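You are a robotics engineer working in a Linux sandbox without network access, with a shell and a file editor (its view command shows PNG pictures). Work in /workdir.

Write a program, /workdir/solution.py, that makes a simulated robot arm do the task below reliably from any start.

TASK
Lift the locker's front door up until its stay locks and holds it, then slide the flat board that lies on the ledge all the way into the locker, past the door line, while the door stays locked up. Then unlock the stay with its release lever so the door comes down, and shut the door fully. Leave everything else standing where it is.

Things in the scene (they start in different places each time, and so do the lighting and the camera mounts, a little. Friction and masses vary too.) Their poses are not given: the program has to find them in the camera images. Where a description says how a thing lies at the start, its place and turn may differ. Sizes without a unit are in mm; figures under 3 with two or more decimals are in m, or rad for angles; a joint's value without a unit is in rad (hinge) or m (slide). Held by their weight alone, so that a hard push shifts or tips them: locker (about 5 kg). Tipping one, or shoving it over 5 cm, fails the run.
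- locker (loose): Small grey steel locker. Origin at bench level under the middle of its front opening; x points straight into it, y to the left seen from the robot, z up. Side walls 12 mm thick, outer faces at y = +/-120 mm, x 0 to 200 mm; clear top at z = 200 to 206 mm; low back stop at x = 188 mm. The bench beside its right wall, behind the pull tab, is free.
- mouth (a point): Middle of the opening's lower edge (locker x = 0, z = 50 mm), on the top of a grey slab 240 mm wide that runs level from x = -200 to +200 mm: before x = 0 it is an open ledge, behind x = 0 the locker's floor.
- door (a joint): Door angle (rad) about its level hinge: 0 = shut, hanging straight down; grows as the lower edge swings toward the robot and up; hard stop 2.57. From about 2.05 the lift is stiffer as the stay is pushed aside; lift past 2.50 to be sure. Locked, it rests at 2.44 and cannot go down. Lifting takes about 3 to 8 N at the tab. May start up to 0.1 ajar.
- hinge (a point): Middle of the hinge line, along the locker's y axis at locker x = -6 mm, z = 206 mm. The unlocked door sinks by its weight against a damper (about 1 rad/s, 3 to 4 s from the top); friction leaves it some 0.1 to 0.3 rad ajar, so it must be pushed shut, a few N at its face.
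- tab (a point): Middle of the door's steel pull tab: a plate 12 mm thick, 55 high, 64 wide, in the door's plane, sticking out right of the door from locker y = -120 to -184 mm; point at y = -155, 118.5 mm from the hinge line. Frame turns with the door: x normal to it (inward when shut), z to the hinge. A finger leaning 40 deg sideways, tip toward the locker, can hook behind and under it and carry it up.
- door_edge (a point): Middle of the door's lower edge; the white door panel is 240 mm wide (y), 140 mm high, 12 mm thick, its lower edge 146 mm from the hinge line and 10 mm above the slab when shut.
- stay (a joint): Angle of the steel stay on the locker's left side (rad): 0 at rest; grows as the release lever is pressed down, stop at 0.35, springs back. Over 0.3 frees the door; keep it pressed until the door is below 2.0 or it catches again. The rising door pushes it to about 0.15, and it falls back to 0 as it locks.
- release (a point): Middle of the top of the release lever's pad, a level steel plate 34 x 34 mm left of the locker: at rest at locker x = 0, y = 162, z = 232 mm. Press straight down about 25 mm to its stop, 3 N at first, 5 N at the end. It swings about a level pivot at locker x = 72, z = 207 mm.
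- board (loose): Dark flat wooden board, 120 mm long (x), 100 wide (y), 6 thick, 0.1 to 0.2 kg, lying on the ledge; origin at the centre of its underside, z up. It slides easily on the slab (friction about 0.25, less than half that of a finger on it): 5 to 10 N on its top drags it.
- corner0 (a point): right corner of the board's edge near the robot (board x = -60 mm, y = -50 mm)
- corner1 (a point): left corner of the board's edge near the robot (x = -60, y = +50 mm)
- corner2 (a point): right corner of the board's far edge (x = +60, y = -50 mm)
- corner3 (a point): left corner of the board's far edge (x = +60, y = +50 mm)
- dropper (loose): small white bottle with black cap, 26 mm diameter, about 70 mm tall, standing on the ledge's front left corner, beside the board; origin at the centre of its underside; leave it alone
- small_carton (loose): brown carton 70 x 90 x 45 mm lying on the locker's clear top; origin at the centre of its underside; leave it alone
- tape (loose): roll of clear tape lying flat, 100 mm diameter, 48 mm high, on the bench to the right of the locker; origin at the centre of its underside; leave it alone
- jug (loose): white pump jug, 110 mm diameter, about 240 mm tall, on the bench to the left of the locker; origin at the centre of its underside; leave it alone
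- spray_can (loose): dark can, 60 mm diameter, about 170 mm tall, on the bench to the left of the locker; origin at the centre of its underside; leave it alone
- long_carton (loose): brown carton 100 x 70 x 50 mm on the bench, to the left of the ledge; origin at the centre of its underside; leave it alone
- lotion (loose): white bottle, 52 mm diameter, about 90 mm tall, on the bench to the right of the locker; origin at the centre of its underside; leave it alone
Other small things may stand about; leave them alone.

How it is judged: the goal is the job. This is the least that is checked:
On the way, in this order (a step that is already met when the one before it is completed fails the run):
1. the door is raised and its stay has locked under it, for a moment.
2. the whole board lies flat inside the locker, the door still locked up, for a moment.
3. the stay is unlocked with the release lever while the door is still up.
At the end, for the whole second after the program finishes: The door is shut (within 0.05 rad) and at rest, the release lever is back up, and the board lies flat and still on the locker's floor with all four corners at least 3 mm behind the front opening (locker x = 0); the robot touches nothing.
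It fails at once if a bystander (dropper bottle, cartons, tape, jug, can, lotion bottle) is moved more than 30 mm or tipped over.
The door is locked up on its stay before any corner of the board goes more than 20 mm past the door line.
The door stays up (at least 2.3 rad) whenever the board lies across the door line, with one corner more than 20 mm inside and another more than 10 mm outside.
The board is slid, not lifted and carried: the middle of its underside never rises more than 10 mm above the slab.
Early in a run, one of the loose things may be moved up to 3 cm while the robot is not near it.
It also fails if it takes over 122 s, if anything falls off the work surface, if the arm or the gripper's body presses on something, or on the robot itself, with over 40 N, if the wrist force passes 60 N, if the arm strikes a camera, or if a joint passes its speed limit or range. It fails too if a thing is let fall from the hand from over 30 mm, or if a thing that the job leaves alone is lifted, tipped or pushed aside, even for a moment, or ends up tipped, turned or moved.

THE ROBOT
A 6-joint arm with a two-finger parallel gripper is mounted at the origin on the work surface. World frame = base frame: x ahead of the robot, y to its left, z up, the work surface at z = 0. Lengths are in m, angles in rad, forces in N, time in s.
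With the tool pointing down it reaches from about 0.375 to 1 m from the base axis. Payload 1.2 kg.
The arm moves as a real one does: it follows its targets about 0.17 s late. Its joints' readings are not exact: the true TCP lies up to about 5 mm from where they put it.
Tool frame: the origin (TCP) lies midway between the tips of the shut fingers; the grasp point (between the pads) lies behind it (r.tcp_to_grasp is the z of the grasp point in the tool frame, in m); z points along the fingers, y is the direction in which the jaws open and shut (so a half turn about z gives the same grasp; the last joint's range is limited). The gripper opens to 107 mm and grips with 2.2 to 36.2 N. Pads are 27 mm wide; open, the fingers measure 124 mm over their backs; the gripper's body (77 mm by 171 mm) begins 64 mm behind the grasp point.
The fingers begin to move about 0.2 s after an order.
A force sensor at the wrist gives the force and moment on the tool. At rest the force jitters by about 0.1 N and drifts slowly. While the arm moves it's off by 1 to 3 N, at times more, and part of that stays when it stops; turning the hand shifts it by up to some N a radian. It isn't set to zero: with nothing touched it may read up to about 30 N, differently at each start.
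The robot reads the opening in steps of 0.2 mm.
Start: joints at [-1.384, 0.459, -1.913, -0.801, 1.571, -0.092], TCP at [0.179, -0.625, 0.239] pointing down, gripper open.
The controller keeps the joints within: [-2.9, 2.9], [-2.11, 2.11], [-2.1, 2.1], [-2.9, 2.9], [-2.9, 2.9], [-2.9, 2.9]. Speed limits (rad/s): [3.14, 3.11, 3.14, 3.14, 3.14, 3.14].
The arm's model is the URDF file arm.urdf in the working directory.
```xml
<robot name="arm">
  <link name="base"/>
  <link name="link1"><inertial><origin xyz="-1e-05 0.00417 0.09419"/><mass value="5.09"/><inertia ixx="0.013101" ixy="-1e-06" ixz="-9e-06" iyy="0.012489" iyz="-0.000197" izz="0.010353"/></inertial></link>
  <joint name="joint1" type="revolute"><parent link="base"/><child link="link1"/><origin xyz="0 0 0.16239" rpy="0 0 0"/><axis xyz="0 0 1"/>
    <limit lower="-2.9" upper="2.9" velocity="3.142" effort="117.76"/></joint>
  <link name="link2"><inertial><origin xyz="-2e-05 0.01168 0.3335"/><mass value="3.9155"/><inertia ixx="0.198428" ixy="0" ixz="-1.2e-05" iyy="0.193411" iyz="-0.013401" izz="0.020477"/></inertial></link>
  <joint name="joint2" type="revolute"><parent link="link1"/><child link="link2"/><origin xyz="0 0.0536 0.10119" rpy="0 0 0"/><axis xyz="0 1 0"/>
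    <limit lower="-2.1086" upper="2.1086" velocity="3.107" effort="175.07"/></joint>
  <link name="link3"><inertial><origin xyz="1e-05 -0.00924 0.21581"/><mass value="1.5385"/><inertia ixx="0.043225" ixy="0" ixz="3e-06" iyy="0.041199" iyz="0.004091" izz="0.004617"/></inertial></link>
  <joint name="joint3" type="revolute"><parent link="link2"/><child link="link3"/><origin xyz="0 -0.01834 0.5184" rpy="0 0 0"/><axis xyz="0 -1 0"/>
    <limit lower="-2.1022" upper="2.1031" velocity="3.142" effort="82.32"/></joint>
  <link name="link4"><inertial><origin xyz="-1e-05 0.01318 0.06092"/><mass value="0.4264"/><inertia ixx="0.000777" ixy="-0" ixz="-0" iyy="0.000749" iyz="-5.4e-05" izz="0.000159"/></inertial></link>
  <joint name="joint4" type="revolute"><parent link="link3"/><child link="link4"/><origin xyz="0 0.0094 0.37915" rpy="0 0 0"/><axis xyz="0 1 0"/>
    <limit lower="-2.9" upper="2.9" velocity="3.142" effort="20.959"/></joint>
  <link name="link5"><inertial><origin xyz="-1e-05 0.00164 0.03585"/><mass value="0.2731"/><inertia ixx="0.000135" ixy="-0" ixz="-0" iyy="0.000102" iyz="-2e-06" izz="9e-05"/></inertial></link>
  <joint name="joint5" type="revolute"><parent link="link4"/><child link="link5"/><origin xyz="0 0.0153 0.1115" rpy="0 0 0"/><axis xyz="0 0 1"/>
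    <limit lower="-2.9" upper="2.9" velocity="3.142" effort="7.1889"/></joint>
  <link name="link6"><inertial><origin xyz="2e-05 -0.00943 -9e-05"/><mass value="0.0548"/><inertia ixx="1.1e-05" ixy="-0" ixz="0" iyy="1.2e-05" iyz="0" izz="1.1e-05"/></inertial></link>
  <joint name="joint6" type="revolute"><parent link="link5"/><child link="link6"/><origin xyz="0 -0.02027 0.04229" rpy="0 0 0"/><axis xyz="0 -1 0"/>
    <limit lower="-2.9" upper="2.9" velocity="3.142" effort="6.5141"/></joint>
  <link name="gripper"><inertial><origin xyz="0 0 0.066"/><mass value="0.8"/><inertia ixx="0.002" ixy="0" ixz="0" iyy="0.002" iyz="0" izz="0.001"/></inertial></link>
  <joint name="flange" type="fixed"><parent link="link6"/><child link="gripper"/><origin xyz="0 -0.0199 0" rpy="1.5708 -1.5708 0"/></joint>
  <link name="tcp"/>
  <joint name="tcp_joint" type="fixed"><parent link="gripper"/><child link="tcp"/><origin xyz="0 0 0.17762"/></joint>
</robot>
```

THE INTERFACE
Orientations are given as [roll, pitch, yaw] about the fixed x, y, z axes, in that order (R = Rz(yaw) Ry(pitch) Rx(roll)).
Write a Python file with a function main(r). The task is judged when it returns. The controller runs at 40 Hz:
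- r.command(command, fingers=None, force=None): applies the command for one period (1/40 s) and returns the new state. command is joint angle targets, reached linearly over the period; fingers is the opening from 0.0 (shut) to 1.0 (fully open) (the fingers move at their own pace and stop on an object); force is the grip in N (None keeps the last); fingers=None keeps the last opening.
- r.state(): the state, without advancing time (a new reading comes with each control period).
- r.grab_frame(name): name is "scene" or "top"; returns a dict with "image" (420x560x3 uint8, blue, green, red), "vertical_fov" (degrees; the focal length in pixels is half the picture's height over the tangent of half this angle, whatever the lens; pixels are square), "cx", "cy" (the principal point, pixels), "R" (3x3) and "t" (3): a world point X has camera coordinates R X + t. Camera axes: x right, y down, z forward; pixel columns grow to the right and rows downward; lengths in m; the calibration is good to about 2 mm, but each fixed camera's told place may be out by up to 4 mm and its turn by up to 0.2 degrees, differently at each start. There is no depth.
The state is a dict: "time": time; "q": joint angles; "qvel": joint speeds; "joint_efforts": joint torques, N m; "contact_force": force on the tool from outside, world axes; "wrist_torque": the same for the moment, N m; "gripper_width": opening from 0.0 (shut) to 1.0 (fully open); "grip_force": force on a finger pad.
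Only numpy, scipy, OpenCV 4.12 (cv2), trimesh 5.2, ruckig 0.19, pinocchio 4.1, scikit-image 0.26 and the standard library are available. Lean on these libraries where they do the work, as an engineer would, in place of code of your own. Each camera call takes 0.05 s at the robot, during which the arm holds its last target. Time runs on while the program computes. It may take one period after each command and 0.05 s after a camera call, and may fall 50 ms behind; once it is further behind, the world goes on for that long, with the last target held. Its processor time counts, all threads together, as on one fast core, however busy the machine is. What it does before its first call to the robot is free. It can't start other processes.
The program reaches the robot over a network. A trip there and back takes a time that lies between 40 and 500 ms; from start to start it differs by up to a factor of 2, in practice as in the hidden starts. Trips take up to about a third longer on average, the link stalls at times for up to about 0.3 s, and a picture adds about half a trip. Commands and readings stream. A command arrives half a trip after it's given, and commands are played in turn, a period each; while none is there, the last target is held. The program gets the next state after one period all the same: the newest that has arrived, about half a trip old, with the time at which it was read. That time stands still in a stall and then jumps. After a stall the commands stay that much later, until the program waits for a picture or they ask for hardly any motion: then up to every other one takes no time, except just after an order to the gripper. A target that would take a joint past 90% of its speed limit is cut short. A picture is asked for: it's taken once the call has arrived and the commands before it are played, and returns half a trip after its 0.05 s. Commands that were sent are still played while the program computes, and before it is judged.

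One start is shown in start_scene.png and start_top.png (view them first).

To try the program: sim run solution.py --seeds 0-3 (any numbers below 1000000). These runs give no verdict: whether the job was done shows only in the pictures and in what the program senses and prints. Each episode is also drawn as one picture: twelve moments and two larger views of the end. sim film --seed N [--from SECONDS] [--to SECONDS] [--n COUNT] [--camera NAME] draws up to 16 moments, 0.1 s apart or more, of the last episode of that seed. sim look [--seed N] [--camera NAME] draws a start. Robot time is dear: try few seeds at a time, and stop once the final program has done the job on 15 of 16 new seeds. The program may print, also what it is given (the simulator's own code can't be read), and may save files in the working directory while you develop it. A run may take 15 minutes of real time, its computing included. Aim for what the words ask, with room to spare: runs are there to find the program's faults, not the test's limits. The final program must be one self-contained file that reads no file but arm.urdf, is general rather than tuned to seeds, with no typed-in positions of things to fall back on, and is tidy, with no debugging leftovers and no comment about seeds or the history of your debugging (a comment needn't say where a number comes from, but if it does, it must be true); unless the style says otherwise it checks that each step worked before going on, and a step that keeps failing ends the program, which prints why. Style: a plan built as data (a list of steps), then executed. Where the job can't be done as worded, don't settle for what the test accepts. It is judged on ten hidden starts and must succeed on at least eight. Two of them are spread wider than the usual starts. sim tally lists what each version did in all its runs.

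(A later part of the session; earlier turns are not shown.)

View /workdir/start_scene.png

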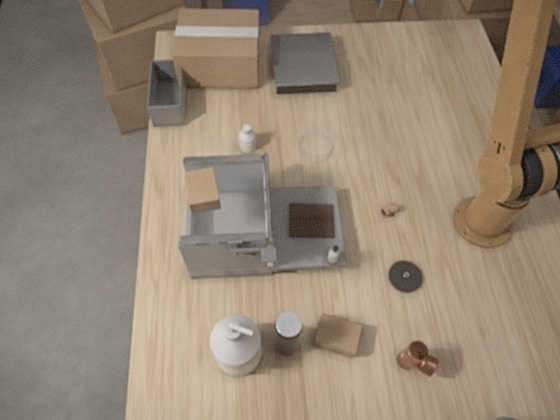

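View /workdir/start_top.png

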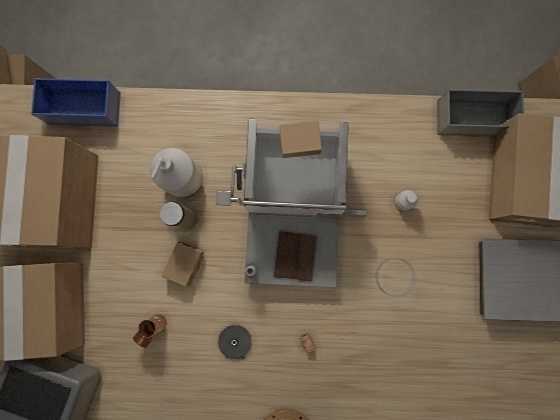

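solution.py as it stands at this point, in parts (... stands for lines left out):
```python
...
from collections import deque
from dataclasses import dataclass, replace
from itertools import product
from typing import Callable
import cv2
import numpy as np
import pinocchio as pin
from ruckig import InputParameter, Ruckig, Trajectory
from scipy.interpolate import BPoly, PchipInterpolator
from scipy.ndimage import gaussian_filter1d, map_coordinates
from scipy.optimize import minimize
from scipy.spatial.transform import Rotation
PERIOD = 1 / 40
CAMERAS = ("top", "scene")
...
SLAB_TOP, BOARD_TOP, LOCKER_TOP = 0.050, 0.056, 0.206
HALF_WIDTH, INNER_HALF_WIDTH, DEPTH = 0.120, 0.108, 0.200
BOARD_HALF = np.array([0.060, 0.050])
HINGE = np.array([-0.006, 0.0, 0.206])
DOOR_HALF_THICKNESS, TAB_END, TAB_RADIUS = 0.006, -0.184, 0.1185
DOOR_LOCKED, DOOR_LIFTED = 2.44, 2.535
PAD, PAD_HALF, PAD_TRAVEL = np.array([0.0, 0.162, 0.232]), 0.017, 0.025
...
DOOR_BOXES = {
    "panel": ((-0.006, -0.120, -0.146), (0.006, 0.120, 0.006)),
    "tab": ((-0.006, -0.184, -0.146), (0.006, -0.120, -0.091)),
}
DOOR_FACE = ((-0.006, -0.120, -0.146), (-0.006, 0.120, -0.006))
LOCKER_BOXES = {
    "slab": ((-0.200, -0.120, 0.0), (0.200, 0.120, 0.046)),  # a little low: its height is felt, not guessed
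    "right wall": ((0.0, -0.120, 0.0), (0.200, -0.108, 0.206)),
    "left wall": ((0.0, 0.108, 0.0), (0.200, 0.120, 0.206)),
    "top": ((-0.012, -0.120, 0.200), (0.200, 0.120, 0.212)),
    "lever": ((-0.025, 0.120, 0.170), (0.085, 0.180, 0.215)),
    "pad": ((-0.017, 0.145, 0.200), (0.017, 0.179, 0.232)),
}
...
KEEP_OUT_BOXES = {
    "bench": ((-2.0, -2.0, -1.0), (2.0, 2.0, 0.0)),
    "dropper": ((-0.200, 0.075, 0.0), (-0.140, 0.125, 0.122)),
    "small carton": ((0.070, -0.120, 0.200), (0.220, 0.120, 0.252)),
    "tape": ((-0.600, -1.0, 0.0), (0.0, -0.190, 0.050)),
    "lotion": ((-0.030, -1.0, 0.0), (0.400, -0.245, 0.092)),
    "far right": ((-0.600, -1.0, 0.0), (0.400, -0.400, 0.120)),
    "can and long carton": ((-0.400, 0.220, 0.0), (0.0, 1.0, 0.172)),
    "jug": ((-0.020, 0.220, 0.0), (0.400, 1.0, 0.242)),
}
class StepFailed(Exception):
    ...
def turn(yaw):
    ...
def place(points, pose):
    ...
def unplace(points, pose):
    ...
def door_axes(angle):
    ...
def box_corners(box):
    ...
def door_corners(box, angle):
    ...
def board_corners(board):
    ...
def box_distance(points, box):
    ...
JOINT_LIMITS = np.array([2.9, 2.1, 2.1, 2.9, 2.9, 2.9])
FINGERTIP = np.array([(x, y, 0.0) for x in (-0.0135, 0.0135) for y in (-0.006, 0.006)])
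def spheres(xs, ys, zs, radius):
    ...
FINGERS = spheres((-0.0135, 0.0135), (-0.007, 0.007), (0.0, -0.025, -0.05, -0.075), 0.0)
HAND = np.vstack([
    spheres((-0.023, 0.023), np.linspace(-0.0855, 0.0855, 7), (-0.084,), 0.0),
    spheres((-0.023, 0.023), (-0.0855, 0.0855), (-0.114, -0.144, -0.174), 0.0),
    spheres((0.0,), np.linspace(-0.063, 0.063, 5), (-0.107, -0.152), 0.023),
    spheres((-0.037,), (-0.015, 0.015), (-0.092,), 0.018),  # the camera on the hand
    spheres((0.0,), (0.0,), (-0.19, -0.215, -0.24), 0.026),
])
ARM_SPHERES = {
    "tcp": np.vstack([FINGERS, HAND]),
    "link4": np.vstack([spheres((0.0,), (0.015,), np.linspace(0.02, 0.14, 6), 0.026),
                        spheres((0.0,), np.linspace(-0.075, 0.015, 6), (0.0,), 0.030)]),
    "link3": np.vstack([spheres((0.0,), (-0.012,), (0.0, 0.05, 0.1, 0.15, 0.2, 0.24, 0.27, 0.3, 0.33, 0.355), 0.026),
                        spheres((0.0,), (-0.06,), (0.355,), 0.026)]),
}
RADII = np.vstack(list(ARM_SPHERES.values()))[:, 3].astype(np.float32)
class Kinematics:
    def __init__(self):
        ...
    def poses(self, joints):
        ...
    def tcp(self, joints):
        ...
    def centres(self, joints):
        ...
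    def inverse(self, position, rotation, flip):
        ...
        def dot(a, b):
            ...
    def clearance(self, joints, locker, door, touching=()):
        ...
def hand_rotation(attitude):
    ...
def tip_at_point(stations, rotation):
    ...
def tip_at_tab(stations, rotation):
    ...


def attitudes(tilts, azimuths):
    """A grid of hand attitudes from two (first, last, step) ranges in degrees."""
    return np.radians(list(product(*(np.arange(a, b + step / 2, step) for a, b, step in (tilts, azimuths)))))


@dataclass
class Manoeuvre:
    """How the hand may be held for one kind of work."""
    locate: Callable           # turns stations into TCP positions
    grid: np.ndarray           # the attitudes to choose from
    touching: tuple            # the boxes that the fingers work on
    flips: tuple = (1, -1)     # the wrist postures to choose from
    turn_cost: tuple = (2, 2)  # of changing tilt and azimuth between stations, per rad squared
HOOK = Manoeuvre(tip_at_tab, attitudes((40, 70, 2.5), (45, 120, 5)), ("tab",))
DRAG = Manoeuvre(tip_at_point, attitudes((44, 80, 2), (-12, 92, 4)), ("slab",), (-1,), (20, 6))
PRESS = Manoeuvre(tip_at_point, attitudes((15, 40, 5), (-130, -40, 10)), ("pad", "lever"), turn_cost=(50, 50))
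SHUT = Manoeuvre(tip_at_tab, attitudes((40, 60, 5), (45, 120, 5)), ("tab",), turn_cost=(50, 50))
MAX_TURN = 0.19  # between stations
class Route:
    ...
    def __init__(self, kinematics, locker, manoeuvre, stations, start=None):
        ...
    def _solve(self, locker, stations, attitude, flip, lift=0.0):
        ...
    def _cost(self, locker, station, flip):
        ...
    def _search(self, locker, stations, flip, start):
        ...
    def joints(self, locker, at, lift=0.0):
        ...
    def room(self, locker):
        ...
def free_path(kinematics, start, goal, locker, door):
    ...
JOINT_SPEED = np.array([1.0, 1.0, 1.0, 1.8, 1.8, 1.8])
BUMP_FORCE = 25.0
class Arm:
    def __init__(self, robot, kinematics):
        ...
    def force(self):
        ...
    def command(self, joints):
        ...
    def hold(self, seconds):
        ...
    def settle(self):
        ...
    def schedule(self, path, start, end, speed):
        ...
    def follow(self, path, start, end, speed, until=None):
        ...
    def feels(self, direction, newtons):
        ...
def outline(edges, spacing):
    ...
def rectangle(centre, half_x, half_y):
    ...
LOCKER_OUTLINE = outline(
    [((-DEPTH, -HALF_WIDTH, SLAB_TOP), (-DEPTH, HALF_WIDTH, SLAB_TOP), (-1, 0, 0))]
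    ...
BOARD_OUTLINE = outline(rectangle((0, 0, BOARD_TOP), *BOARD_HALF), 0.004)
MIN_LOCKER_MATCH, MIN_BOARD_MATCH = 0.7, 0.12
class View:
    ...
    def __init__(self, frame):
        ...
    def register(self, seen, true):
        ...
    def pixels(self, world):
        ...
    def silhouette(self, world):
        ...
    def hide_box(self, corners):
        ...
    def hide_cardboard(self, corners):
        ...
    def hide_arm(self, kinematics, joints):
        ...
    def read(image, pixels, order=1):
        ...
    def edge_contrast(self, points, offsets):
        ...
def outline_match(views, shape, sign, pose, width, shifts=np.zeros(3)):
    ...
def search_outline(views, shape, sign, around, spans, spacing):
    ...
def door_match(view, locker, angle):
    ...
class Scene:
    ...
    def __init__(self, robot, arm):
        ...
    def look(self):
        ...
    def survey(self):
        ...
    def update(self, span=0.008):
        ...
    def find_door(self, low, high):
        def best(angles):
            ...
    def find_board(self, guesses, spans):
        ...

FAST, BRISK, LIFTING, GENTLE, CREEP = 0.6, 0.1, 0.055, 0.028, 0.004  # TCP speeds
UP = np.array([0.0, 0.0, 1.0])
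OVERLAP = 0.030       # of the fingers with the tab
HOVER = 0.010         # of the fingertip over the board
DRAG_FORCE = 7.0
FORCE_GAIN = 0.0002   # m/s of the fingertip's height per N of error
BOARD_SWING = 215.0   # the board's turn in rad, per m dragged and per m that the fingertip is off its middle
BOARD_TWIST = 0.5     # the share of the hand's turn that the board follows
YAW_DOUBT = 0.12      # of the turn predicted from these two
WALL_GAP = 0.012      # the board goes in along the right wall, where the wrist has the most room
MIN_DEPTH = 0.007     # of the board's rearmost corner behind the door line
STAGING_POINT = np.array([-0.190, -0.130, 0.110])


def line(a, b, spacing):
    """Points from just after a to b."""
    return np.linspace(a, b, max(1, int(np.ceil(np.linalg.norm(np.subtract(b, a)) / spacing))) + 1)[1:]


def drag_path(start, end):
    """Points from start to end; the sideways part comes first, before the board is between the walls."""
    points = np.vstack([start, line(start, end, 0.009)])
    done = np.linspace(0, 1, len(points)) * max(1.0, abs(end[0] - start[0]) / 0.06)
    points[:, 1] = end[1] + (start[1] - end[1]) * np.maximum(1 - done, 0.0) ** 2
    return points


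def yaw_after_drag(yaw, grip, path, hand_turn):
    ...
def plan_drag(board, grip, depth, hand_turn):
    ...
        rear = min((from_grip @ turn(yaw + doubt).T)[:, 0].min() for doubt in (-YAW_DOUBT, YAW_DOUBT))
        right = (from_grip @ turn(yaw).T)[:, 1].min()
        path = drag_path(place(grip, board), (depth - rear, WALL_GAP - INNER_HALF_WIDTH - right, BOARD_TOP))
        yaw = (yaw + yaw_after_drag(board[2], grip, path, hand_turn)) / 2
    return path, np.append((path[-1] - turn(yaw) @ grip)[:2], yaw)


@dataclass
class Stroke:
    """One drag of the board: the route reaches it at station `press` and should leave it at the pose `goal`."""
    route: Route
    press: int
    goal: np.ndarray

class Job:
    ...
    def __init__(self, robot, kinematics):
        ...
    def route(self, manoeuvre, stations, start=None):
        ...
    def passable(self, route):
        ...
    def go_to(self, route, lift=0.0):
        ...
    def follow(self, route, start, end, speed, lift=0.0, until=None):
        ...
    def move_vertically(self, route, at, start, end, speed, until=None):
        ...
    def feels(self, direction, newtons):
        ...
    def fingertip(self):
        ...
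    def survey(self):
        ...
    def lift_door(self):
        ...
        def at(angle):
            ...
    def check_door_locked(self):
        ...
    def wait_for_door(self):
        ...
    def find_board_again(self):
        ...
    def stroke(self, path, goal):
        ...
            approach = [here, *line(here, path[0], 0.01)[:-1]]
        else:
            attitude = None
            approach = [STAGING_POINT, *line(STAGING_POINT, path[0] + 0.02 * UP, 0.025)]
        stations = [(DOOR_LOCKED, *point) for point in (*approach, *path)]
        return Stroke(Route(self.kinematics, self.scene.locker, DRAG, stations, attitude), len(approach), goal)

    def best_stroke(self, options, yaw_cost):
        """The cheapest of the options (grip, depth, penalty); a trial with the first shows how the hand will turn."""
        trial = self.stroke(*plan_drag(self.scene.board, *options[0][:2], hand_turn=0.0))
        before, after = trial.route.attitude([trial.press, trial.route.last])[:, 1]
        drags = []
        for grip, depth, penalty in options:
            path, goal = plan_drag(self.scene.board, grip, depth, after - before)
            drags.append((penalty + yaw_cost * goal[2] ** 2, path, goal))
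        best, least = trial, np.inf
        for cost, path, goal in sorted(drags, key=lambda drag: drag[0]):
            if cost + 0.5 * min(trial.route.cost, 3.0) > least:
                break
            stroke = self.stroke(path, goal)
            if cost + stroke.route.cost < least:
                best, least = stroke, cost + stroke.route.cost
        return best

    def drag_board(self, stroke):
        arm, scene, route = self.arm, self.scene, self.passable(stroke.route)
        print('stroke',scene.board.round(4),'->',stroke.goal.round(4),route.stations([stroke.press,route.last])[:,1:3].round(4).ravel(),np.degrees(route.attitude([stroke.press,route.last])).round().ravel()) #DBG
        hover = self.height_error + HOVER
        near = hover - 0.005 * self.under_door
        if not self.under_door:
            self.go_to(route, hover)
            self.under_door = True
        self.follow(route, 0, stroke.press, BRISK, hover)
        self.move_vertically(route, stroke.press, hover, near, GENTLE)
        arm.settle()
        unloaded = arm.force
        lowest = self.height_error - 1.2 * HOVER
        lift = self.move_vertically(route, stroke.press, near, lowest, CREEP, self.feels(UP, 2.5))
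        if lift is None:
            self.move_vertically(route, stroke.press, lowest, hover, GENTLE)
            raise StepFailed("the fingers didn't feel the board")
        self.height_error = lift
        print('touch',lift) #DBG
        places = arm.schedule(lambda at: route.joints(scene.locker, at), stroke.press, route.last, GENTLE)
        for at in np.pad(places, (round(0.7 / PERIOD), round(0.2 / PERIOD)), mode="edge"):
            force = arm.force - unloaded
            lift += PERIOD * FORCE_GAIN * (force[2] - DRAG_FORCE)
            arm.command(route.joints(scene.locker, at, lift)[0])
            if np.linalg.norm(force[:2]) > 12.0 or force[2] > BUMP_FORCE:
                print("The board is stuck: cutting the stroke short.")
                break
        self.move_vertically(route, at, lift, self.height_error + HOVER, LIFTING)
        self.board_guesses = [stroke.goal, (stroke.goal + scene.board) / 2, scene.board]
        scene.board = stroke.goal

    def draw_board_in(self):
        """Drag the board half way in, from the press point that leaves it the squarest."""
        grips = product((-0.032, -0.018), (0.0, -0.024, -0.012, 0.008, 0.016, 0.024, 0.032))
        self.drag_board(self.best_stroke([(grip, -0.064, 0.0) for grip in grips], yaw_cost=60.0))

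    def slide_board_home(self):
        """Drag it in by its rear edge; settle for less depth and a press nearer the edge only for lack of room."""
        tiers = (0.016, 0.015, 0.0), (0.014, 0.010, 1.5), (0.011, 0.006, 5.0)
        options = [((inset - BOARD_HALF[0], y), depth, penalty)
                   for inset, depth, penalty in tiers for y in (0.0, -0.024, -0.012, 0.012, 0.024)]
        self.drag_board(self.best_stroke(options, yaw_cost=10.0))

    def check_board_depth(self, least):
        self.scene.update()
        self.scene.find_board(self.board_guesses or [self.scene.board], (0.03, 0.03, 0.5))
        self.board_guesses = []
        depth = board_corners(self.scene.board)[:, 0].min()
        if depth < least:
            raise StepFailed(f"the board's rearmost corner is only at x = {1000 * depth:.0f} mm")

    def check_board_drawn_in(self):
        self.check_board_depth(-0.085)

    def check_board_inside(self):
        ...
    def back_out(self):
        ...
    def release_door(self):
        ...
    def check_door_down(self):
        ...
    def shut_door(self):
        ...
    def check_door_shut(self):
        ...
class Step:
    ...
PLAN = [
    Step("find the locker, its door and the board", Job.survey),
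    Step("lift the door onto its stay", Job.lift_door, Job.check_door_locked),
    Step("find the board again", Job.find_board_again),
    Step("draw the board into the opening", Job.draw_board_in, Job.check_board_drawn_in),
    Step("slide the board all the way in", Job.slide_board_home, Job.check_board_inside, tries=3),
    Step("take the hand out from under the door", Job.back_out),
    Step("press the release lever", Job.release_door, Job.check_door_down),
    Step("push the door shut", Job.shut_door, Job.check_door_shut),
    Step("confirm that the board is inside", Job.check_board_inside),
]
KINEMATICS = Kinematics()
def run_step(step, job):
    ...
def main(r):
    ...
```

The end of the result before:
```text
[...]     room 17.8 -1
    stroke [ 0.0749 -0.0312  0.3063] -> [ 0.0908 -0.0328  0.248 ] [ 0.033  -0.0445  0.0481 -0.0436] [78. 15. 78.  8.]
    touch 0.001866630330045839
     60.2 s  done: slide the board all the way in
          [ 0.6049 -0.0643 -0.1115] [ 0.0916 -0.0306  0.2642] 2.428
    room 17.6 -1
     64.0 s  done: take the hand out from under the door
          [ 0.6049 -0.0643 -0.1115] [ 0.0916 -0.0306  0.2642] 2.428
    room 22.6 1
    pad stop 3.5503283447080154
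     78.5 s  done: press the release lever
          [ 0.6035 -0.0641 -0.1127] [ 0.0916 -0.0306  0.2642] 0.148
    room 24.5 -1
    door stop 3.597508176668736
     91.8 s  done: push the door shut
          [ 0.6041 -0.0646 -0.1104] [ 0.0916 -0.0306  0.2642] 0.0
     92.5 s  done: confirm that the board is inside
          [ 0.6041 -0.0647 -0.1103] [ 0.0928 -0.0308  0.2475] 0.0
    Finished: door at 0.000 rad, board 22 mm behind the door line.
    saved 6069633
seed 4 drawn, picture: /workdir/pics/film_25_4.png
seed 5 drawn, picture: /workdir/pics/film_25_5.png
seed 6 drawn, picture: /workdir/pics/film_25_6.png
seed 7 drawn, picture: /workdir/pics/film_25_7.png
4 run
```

```bash
cd /workdir; cat >> dev/fit.py <<'E'
def sim2(p,d,mode):
    b0,b1,tip,az=d[:4]; r=b0[:2]-tip[0]; phi=0
    for ds,da,a in zip(np.diff(tip,axis=0),np.diff(az),az):
        rr=S.turn(phi)[:2,:2]@r+p[3]*1e-3*np.array([-np.sin(a),np.cos(a)])
        if mode==0: phi+=p[0]*(rr[1]*ds[0]-rr[0]*ds[1])+p[1]*da
        if mode==1: phi+=p[0]*(rr[1]*ds[0]-rr[0]*ds[1])+(p[1]+p[2]*(np.linalg.norm(r)-.04)*100)*da
        if mode==2: phi+=(p[0]+p[2]*(np.linalg.norm(r)-.04)*100)*(rr[1]*ds[0]-rr[0]*ds[1])+p[1]*da
        if mode==3: phi+=p[0]*rr[1]*ds[0]-p[2]*rr[0]*ds[1]+p[1]*da
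    return phi
for mode in range(4):
  for m in (0,1):
    f=least_squares(lambda p:[sim2(p*[1,1,1,m],d,mode)-(d[1][2]-d[0][2]) for d in data],[200,.3,0,0],loss='soft_l1',f_scale=.1); print(mode,f.x,f.fun.round(2),f.fun.std().round(3))
E
python3 dev/fit.py
```

```text
[145.545   0.      0.   ] [-0.107  0.045  0.075  0.485 -0.174  0.483  0.267  0.066  0.266  0.044 -0.01   0.075  0.084  0.082  0.27   0.245  0.024]
[175.238   0.337   0.   ] [-0.123 -0.083  0.018  0.144 -0.223  0.323  0.106 -0.097  0.187 -0.182 -0.024 -0.019 -0.061  0.044  0.054 -0.14   0.018]
[175.248   0.326  -0.056] [-0.134 -0.082  0.013  0.149 -0.225  0.321  0.102 -0.1    0.182 -0.178 -0.025 -0.026 -0.06   0.044  0.052 -0.139  0.017]
r5892538.pkl yaw -0.17 -0.19 r [32.908 -5.867] travel [127.664  -3.889] daz 0.01 slip [-0.092 -2.862] F 7.6
r5892538.pkl yaw -0.19 -0.04 r [48.016 11.031] travel [65.658 -6.466] daz -0.43 slip [2.158 4.19 ] F 8.2
r6102388.pkl yaw 0.34 0.46 r [ 40.346 -15.565] travel [110.73  -51.605] daz -0.4 slip [ 2.929 -9.776] F 7.6
r6102388.pkl yaw 0.46 0.01 r [50.466 -2.645] travel [86.295 -6.32 ] daz -0.7 slip [-1.104  2.256] F 6.7
r5964725.pkl yaw -0.0 0.56 r [33.255 -0.134] travel [ 98.791 -55.136] daz -0.33 slip [-0.157 -2.258] F 6.7
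r5964725.pkl yaw 0.55 0.16 r [54.781  4.518] travel [89.057 -0.754] daz -0.42 slip [4.1   1.135] F 7.5
r6123706.pkl yaw 0.24 -0.16 r [ 24.277 -18.912] travel [119.443 -51.876] daz -0.35 slip [ 0.806 -0.61 ] F 6.8
r6123706.pkl yaw -0.17 -0.3 r [47.266 16.306] travel [87.233 31.241] daz -0.28 slip [2.467 1.836] F 7.0
r5990668.pkl yaw -0.03 -0.04 r [33.536 -0.952] travel [125.248 -34.837] daz -0.33 slip [ 1.712 -0.102] F 7.5
r5990668.pkl yaw -0.03 0.32 r [44.848 23.448] travel [82.502 -2.515] daz -0.72 slip [ 8.758 -0.42 ] F 6.8
r5990668.pkl yaw 0.33 0.27 r [48.714 -9.596] travel [16.505  5.698] daz 0.0 slip [-0.7    2.402] F 6.6
r6069633.pkl yaw 0.33 0.13 r [ 40.392 -20.085] travel [110.015 -32.706] daz -0.21 slip [-0.29   3.233] F 7.8
r6069633.pkl yaw 0.16 0.3 r [41.243 17.688] travel [80.455  3.775] daz -0.51 slip [ 4.597 -3.751] F 7.3
r6069633.pkl yaw 0.3 0.24 r [41.905 12.962] travel [14.989  1.228] daz -0.12 slip [-1.594 -0.625] F 7.8
r6144023.pkl yaw 0.06 -0.25 r [17.319  1.04 ] travel [121.074  20.597] daz -0.56 slip [3.034 0.475] F 7.4
r6144023.pkl yaw -0.23 -0.86 r [47.189  9.964] travel [89.995 49.261] daz -0.52 slip [-0.589  5.525] F 7.1
r6144023.pkl yaw -0.86 -1.03 r [ 46.967 -16.383] travel [ 8.495 18.501] daz 0.07 slip [-1.755  4.304] F 6.9
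0 [171.727   0.31    0.      0.   ] [-0.12 -0.07  0.02  0.17 -0.22  0.34  0.12 -0.08  0.19 -0.17 -0.02 -0.01 -0.05  0.05  0.07 -0.1   0.02] 0.137
0 [196.372   0.482  -6.248   5.621] [-0.01 -0.06 -0.    0.09 -0.24  0.36  0.08 -0.02  0.19 -0.16 -0.02 -0.   -0.    0.05  0.08 -0.18  0.02] 0.134
1 [170.543   0.317  -0.055   0.   ] [-0.12 -0.05  0.02  0.23 -0.25  0.38  0.1  -0.06  0.17 -0.12 -0.02 -0.01 -0.04  0.05 -0.01 -0.07  0.02] 0.14
1 [193.609   0.485  -0.049   5.501] [-0.01 -0.04 -0.01  0.14 -0.27  0.39  0.06 -0.    0.16 -0.12 -0.01  0.    0.    0.05  0.   -0.15  0.02] 0.136
2 [182.212   0.313 -22.299   0.   ] [-0.15 -0.09  0.03  0.17 -0.12  0.32  0.09 -0.07  0.26 -0.21 -0.02 -0.01 -0.05  0.05  0.03 -0.07  0.03] 0.136
2 [206.457   0.474 -26.707   5.282] [-0.02 -0.09  0.01  0.09 -0.12  0.32  0.06 -0.02  0.28 -0.23 -0.01 -0.   -0.01  0.05  0.08 -0.13  0.03] 0.13
3 [192.95    0.314 165.152   0.   ] [-0.15 -0.05 -0.04  0.15 -0.22  0.35  0.04 -0.04  0.19 -0.11 -0.03 -0.1  -0.    0.05  0.07 -0.1   0.02] 0.132
3 [206.252   0.457 186.446   4.546] [-0.04 -0.05 -0.04  0.09 -0.23  0.36  0.04  0.01  0.19 -0.12 -0.02 -0.06  0.02  0.05  0.07 -0.17  0.02] 0.131
```

```bash
cd /workdir; python3 - <<'E'
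s=open('solution.py').read()
def rep(a,b):
    global s
    assert a in s,a
    s=s.replace(a,b)
a=s.index("def drag_path(");b=s.index("@dataclass\nclass Stroke")
s=s[:a]+'''def drag_path(start, end, sideways_within):
    """Points from start to end, with the sideways part done within the first stretch."""
    points = np.vstack([start, line(start, end, 0.009)])
    done = np.linspace(0, 1, len(points)) * max(1.0, abs(end[0] - start[0]) / sideways_within)
    points[:, 1] = end[1] + (start[1] - end[1]) * np.maximum(1 - done, 0.0) ** 2
    return points


def simulate_drag(board, grip, path, hand_turn):
    """The board's likely yaw after a drag and its two extremes, and by how much it may catch on the wall.

    It swings round the fingertip like a caster and partly turns with the hand. Once its far right
    corner is inside, the right wall guides that corner; before, the wall's front edge could stop it.
    """
    yaw = np.full(3, board[2])
    grip_x, grip_y = grip[0], grip[1] + np.array([0.0, -GRIP_DOUBT, GRIP_DOUBT])
    to_corner = BOARD_HALF * [1, -1] - grip[:2]
    length, bearing = np.linalg.norm(to_corner), np.arctan2(to_corner[1], to_corner[0])
    inside = path[0, 0] + length * np.cos(bearing + yaw) > 0
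    catch = 0.0
    for tip, (dx, dy, _) in zip(path[1:], np.diff(path, axis=0)):
        x, y = grip_x * np.cos(yaw) - grip_y * np.sin(yaw), grip_x * np.sin(yaw) + grip_y * np.cos(yaw)
        yaw = yaw + BOARD_SWING * (x * dy - y * dx) + BOARD_TWIST * hand_turn / (len(path) - 1)
        at_wall = np.arcsin(np.clip((-INNER_HALF_WIDTH - tip[1]) / length, -1, 1)) - bearing
        entering = ~inside & (tip[0] + length * np.cos(bearing + yaw) > 0)
        catch = np.max(length * (at_wall - yaw) + 0.005, initial=catch, where=entering)
        inside |= entering
        yaw = np.where(inside, np.maximum(yaw, at_wall), yaw)
    return yaw, catch


@dataclass
class Drag:
    """One way to drag the board."""
    grip: tuple           # the point of the board, in its own frame, that the fingertip presses on
    depth: float          # the least x of the rearmost corner afterwards
    wall_gap: float       # between the right wall and the board, if that ends up square
    penalty: float = 0.0

    def plan(self, board, hand_turn):
        """The cost (before the arm's own), the fingertip's path and the board's likely pose after it."""
        grip = np.array([*self.grip, BOARD_TOP])
        from_grip = board_corners(np.zeros(3)) - grip
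        lane = self.wall_gap - INNER_HALF_WIDTH - from_grip[:, 1].min()
        to_door_line = -board_corners(board)[:, 0].max()
        sideways_within = np.clip(to_door_line, 0.025, 0.06) if to_door_line > -0.01 else 0.06
        yaws = np.zeros(3)
        for _ in range(3):
            rear = min((from_grip @ turn(yaw).T)[:, 0].min() for yaw in yaws)
            path = drag_path(place(grip, board), (self.depth - rear, lane, BOARD_TOP), sideways_within)
            yaws, catch = simulate_drag(board, grip, path, hand_turn)
        goal = np.append((path[-1] - turn(yaws[0]) @ grip)[:2], yaws[0])
        return self.penalty + 30 * np.mean(yaws**2) + 1000 * catch, path, goal


# Half way in, to be looked at again.
DRAGS_IN = [Drag((x, y), -0.068, gap) for x in (-0.032, -0.016, 0.0)
            for y in (0.0, -0.02, -0.01, 0.008, 0.016, 0.024, 0.032) for gap in (0.014, 0.026)]
# The rest, by the rear edge; less depth and a press nearer the edge are for when the arm lacks room.
DRAGS_HOME = [Drag((inset - BOARD_HALF[0], y), depth, 0.007, penalty)
              for inset, depth, penalty in ((0.016, 0.019, 0.0), (0.014, 0.013, 1.5), (0.011, 0.009, 5.0))
              for y in (0.0, -0.02, -0.01, 0.01, 0.02, 0.03)]


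'''+s[b:]
a=s.index("    def best_stroke(");b=s.index("    def drag_board(")
s=s[:a]+'''    def best_stroke(self, drags):
        """The stroke that suits board and arm best; a trial with the first drag shows how the hand will turn."""
        trial = self.stroke(*drags[0].plan(self.scene.board, hand_turn=0.0)[1:])
        before, after = trial.route.attitude([trial.press, trial.route.last])[:, 1]
        plans = sorted((drag.plan(self.scene.board, after - before) for drag in drags), key=lambda plan: plan[0])
        best, least = trial, np.inf
        for cost, path, goal in plans[:len(DRAGS_HOME)]:
            if cost + 0.6 * min(trial.route.cost, 3.0) > least:
                break
            stroke = self.stroke(path, goal)
            if cost + stroke.route.cost < least:
                best, least = stroke, cost + stroke.route.cost
        return best

'''+s[b:]
a=s.index("    def draw_board_in(");b=s.index("    def check_board_depth(")
s=s[:a]+'''    def draw_board_in(self):
        self.drag_board(self.best_stroke(DRAGS_IN))

    def slide_board_home(self):
        self.drag_board(self.best_stroke(DRAGS_HOME))

'''+s[b:]
rep("BOARD_SWING = 215.0","BOARD_SWING = 180.0"); rep("BOARD_TWIST = 0.5 ","BOARD_TWIST = 0.33")
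rep("YAW_DOUBT = 0.12      # of the turn predicted from these two\n","GRIP_DOUBT = 0.007    # of where across the board the fingertip really presses\n")
rep("WALL_GAP = 0.012      # the board goes in along the right wall, where the wrist has the most room\n","")
rep("# Half way in, to be looked at again.","# The board goes in along the right wall, where the wrist has the most room: first half way, to be looked at again.")
rep("check_board_depth(-0.085)","check_board_depth(-0.09)")
open('solution.py','w').write(s)
E
OMP_NUM_THREADS=1 python3 dev/dry.py 32; python3 - <<'E'
import sys,os; sys.path.insert(0,'/workdir'); os.chdir('/workdir')
import solution as S,numpy as np
np.set_printoptions(suppress=True,precision=3)
for D,bs in ((S.DRAGS_IN,[(-.115,-.057,.04),(-.1,-.085,-.2),(-.09,.03,.35),(-.09,.0125,0)]),(S.DRAGS_HOME,[(.005,-.043,-.25),(.007,-.044,0),(0,-.04,.2),(0,-.022,.55),(.072,-.034,.31)])):
  for b in bs:
    print(b)
    for c,p,g,d in sorted([(*d.plan(np.array(b),-.45*(b[0]<.05)),d) for d in D],key=lambda x:x[0])[:2]: print('   ',round(c,2),np.array(d.grip),d.wall_gap,p[0,:2],p[-1,:2],g,S.simulate_drag(np.array(b),np.array(d.grip),p,-.45*(b[0]<.05)))
E
```

```text
[ 0.639  0.063 -0.187] [-0.1   0.02  0.31] T=86 cpu=8.2 v=1.8 a=14 zmax=0.53 24/1 22/1 14/-1[76 28][  2. -44.] 15/-1[80 20][ 40. -51.] 15/-1 23/1 24/-1 [' 22 mm']
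[ 0.603  0.039 -0.184] [-0.09  0.01  0.  ] T=83 cpu=6.8 v=1.8 a=15 zmax=0.49 23/1 22/1 18/-1[72 48][ -0. -54.] 10/-1[80 32][ 30. -51.] 10/-1 23/1 26/-1 [' 13 mm']
[ 0.59  0.15 -0.2 ] [-0.11  0.   -0.2 ] T=38 cpu=10.8 v=1.8 a=17 zmax=0.38 11/-1 28/-1 18/-1[68 60][-19. -54.] -6/-1[80 52][ 26. -41.] -6/-1[80 52][ 26. -41.] -6/-1[80 52][ 26. -41.] ['Try 1 of 3 to slide the board all the way in failed: the arm has no room for this.', 'Stopped: could not slide the board all the way in.']
[ 0.59  0.07 -0.2 ] [-0.11  0.    0.2 ] T=83 cpu=7.1 v=1.8 a=15 zmax=0.52 20/1 19/1 15/-1[80 56][-15. -36.] 0/-1[80 44][ 28. -51.] 0/-1 23/1 26/-1 [' 15 mm']
[ 0.631 -0.087 -0.248] [-0.13  0.01  0.29] T=85 cpu=6.8 v=1.8 a=15 zmax=0.52 24/1 25/1 24/-1[74 20][ -0. -36.] 18/-1[78  8][ 39. -41.] 18/-1 23/1 25/-1 [' 19 mm']
[0.629 0.087 0.024] [-0.09  0.01 -0.35] T=84 cpu=3.7 v=1.8 a=15 zmax=0.52 24/1 25/1 24/-1[70 52][-31. -44.] 18/-1[78 12][ 38. -51.] 18/-1 23/1 25/-1 [' 19 mm']
[ 0.649 -0.177  0.124] [-0.12  0.02  0.03] T=82 cpu=3.7 v=1.8 a=18 zmax=0.58 24/1 25/1 30/-1[68 28][ -0. -44.] 21/-1[76  0][ 39. -41.] 21/-1 23/1 26/1 [' 19 mm']
[ 0.604 -0.029 -0.255] [-0.13  0.    0.1 ] T=83 cpu=6.7 v=1.8 a=14 zmax=0.52 24/1 22/1 16/-1[76 52][ -1. -44.] 9/-1[80 32][ 30. -51.] 9/-1 23/1 25/-1 [' 13 mm']
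[ 0.629 -0.044  0.268] [-0.09  0.    0.11] T=80 cpu=3.4 v=1.8 a=17 zmax=0.56 24/1 25/1 28/-1[68 32][-18. -28.] 20/-1[76  0][ 39. -41.] 20/-1 23/1 26/1 [' 19 mm']
[ 0.635 -0.042 -0.197] [-0.1  -0.01 -0.13] T=83 cpu=3.5 v=1.8 a=15 zmax=0.52 24/1 25/1 29/-1[70 52][-31. -44.] 18/-1[78  4][ 44. -61.] 18/-1 23/1 25/-1 [' 27 mm']
[0.619 0.148 0.234] [-0.12 -0.01 -0.12] T=81 cpu=2.9 v=1.8 a=15 zmax=0.54 24/1 25/1 26/-1[70 44][-15. -44.] 18/-1[78  8][ 40. -61.] 18/-1 23/1 26/1 [' 22 mm']
[ 0.628 -0.062 -0.059] [-0.09 -0.04  0.09] T=79 cpu=3.8 v=1.8 a=15 zmax=0.53 24/1 25/1 28/-1[68 44][-31. -36.] 19/-1[76  0][ 38. -51.] 19/-1 23/1 26/1 [' 19 mm']
[0.587 0.126 0.155] [-0.12  0.02 -0.31] T=86 cpu=3.6 v=1.8 a=15 zmax=0.50 24/1 25/1 28/-1[70 44][ -9. -54.] 11/-1[78 16][ 38. -51.] 12/-1 23/1 25/-1 [' 19 mm']
[ 0.607 -0.133 -0.027] [-0.1  -0.04 -0.31] T=79 cpu=2.2 v=1.8 a=16 zmax=0.54 24/1 25/1 30/-1[62 36][-15. -52.] 19/-1[76  0][ 39. -41.] 19/-1 23/1 26/1 [' 19 mm']
[ 0.612 -0.115 -0.221] [-0.11 -0.03  0.12] T=82 cpu=4.7 v=1.8 a=15 zmax=0.51 24/1 25/1 22/-1[74 48][-30. -28.] 18/-1[78 12][ 38. -61.] 18/-1 23/1 25/-1 [' 19 mm']
[ 0.596  0.168 -0.073] [-0.13 -0.    0.3 ] T=83 cpu=7.2 v=1.8 a=15 zmax=0.53 21/1 20/1 12/-1[80 56][-12. -36.] 8/-1[80 36][ 29. -51.] 7/-1 23/1 26/-1 [' 14 mm']
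[ 0.615  0.173 -0.   ] [-0.11 -0.    0.35] T=86 cpu=8.3 v=1.8 a=14 zmax=0.53 24/1 22/1 12/-1[78 36][ -0. -36.] 13/-1[80 12][ 44. -61.] 15/-1 23/1 24/-1 [' 27 mm']
[ 0.656 -0.015  0.139] [-0.11 -0.01  0.2 ] T=80 cpu=3.6 v=1.8 a=16 zmax=0.56 24/1 25/1 27/-1[72 40][-28. -20.] 20/-1[76  0][ 38. -51.] 20/-1 23/1 26/1 [' 19 mm']
[0.613 0.089 0.114] [-0.09 -0.05  0.16] T=82 cpu=4.1 v=1.8 a=15 zmax=0.51 24/1 25/1 26/-1[70 48][-31. -36.] 18/-1[78 12][ 38. -51.] 18/-1 23/1 25/-1 [' 19 mm']
[ 0.654  0.178 -0.262] [-0.1   0.03  0.32] T=82 cpu=8.3 v=1.8 a=17 zmax=0.66 15/-1 26/-1 17/-1[76 12][-21. -12.] 8/-1[80  8][ 32. -31.] 8/-1 23/1 26/-1 [' 13 mm']
[0.592 0.18  0.211] [-0.1  -0.02 -0.19] T=84 cpu=3.5 v=1.8 a=15 zmax=0.51 24/1 25/1 29/-1[66 48][-32. -44.] 13/-1[78 16][ 39. -61.] 17/-1 23/1 25/-1 [' 20 mm']
[ 0.644  0.161 -0.126] [-0.11 -0.02  0.3 ] T=83 cpu=6.5 v=1.8 a=16 zmax=0.52 23/1 21/1 12/-1[76 44][-30. -28.] 15/-1[80 16][ 38. -51.] 15/-1 23/1 26/-1 [' 19 mm']
[0.583 0.088 0.062] [-0.13  0.   -0.34] T=85 cpu=3.7 v=1.8 a=15 zmax=0.49 24/1 25/1 22/-1[74 48][-14. -42.] 10/-1[80 24][ 38. -51.] 9/-1 23/1 25/-1 [' 19 mm']
[0.641 0.005 0.232] [-0.13  0.02 -0.3 ] T=81 cpu=2.2 v=1.8 a=17 zmax=0.56 24/1 25/1 24/-1[72 36][ -1. -42.] 19/-1[76  0][ 39. -41.] 19/-1 23/1 26/1 [' 19 mm']
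[ 0.608 -0.026  0.252] [-0.11 -0.04 -0.18] T=79 cpu=2.4 v=1.8 a=16 zmax=0.54 24/1 25/1 29/-1[66 28][  0. -54.] 20/-1[76  0][ 40. -51.] 20/-1 23/1 26/1 [' 22 mm']
[ 0.651 -0.104 -0.203] [-0.12 -0.01  0.04] T=80 cpu=3.2 v=1.8 a=16 zmax=0.54 24/1 25/1 30/-1[70 20][-30. -28.] 19/-1[76  0][ 38. -51.] 19/-1 23/1 26/1 [' 19 mm']
[ 0.645  0.023 -0.114] [-0.11  0.01  0.09] T=84 cpu=5.5 v=1.8 a=15 zmax=0.52 24/1 25/1 24/-1[74 36][-32. -20.] 18/-1[78  8][ 39. -41.] 18/-1 23/1 25/-1 [' 19 mm']
[ 0.657 -0.05   0.028] [-0.11  0.02 -0.25] T=82 cpu=2.4 v=1.8 a=16 zmax=0.46 24/1 25/1 28/-1[68 44][-31. -36.] 19/-1[76  0][ 38. -51.] 19/-1 23/1 26/1 [' 19 mm']
[ 0.613  0.156 -0.247] [-0.1  -0.02  0.23] T=80 cpu=6.8 v=1.8 a=17 zmax=0.50 13/-1 27/-1 14/-1[80 64][-28. -36.] -3/-1[80 44][ 25. -41.] -2/-1 23/1 26/-1 [' 13 mm']
[ 0.581 -0.051 -0.228] [-0.1  -0.04  0.14] T=82 cpu=4.6 v=1.8 a=14 zmax=0.52 24/1 24/1 23/-1[72 52][-31. -36.] 9/-1[80 32][ 30. -51.] 7/-1 23/1 25/-1 [' 13 mm']
[ 0.656 -0.142  0.197] [-0.13 -0.03 -0.05] T=80 cpu=2.6 v=1.8 a=18 zmax=0.50 24/1 25/1 37/-1[62 28][-15. -44.] 21/-1[76  0][ 39. -51.] 21/-1 23/1 26/1 [' 19 mm']
[0.619 0.181 0.149] [-0.12 -0.04  0.25] T=83 cpu=4.4 v=1.8 a=15 zmax=0.52 24/1 25/1 27/-1[72 28][-30. -28.] 18/-1[78 12][ 38. -51.] 18/-1 23/1 25/-1 [' 19 mm']
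(-0.115, -0.057, 0.04)
    0.65 [-0.016 -0.01 ] 0.026 [-0.131 -0.068] [-0.013 -0.042] [ 0.003 -0.031  0.035] (array([ 0.035,  0.209, -0.141]), np.float64(0.0))
    0.79 [0. 0.] 0.014 [-0.115 -0.057] [ 0.003 -0.044] [ 0.003 -0.044 -0.108] (array([-0.108,  0.04 , -0.256]), np.float64(0.0))
(-0.1, -0.085, -0.2)
    0.29 [ 0.   -0.02] 0.026 [-0.104 -0.105] [-0.002 -0.052] [-0.002 -0.032 -0.023] (array([-0.023,  0.093, -0.139]), np.float64(0.0))
    0.29 [ 0.   -0.02] 0.014 [-0.104 -0.105] [-0.001 -0.064] [-0.001 -0.044 -0.01 ] (array([-0.01 ,  0.11 , -0.131]), np.float64(0.0))
(-0.09, 0.03, 0.35)
    0.14 [0.    0.016] 0.014 [-0.095  0.045] [-0.004 -0.028] [-0.004 -0.044  0.019] (array([ 0.019,  0.099, -0.06 ]), np.float64(0.0))
    0.15 [0.    0.016] 0.026 [-0.095  0.045] [-0.003 -0.016] [-0.003 -0.032  0.002] (array([ 0.002,  0.09 , -0.086]), np.float64(0.0))
(-0.09, 0.0125, 0)
    0.25 [ 0.   -0.01] 0.014 [-0.09   0.003] [-0.001 -0.054] [-0.001 -0.044  0.011] (array([ 0.011,  0.121, -0.1  ]), np.float64(0.0))
    0.25 [ 0.   -0.01] 0.026 [-0.09   0.003] [-0.001 -0.042] [-0.001 -0.032  0.011] (array([ 0.011,  0.121, -0.101]), np.float64(0.0))
(0.005, -0.043, -0.25)
    0.12 [-0.044 -0.01 ] 0.007 [-0.04  -0.042] [ 0.038 -0.061] [ 0.082 -0.054 -0.068] (array([-0.068, -0.05 , -0.068]), np.float64(0.0))
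    0.14 [-0.044  0.   ] 0.007 [-0.038 -0.032] [ 0.038 -0.051] [ 0.082 -0.054 -0.068] (array([-0.068, -0.068, -0.068]), np.float64(0.0))
(0.007, -0.044, 0)
    0.1 [-0.044  0.   ] 0.007 [-0.037 -0.044] [ 0.038 -0.051] [ 0.082 -0.054 -0.068] (array([-0.068,  0.012, -0.068]), np.float64(0.0))
    0.14 [-0.044  0.01 ] 0.007 [-0.037 -0.034] [ 0.039 -0.041] [ 0.082 -0.054 -0.069] (array([-0.069, -0.069, -0.069]), np.float64(0.0))
(0, -0.04, 0.2)
    0.14 [-0.044  0.02 ] 0.007 [-0.047 -0.029] [ 0.04  -0.031] [ 0.082 -0.054 -0.069] (array([-0.069, -0.068, -0.069]), np.float64(0.0))
    0.14 [-0.044  0.03 ] 0.007 [-0.049 -0.019] [ 0.04  -0.021] [ 0.082 -0.054 -0.069] (array([-0.069, -0.069, -0.069]), np.float64(0.0))
(0, -0.022, 0.55)
    2.9 [-0.044  0.03 ] 0.007 [-0.053 -0.019] [ 0.042 -0.021] [ 0.093 -0.037  0.284] (array([0.284, 0.441, 0.12 ]), np.float64(0.0))
    4.6 [-0.046  0.03 ] 0.007 [-0.055 -0.02 ] [ 0.034 -0.021] [ 0.087 -0.036  0.3  ] (array([0.3  , 0.445, 0.149]), np.float64(0.0))
(0.072, -0.034, 0.31)
    2.29 [-0.044  0.03 ] 0.007 [ 0.021 -0.019] [ 0.04  -0.021] [ 0.091 -0.038  0.276] (array([0.276, 0.299, 0.252]), np.float64(0.0))
    2.95 [-0.044  0.02 ] 0.007 [ 0.024 -0.028] [ 0.044 -0.031] [ 0.092 -0.036  0.313] (array([0.313, 0.337, 0.289]), np.float64(0.0))
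```

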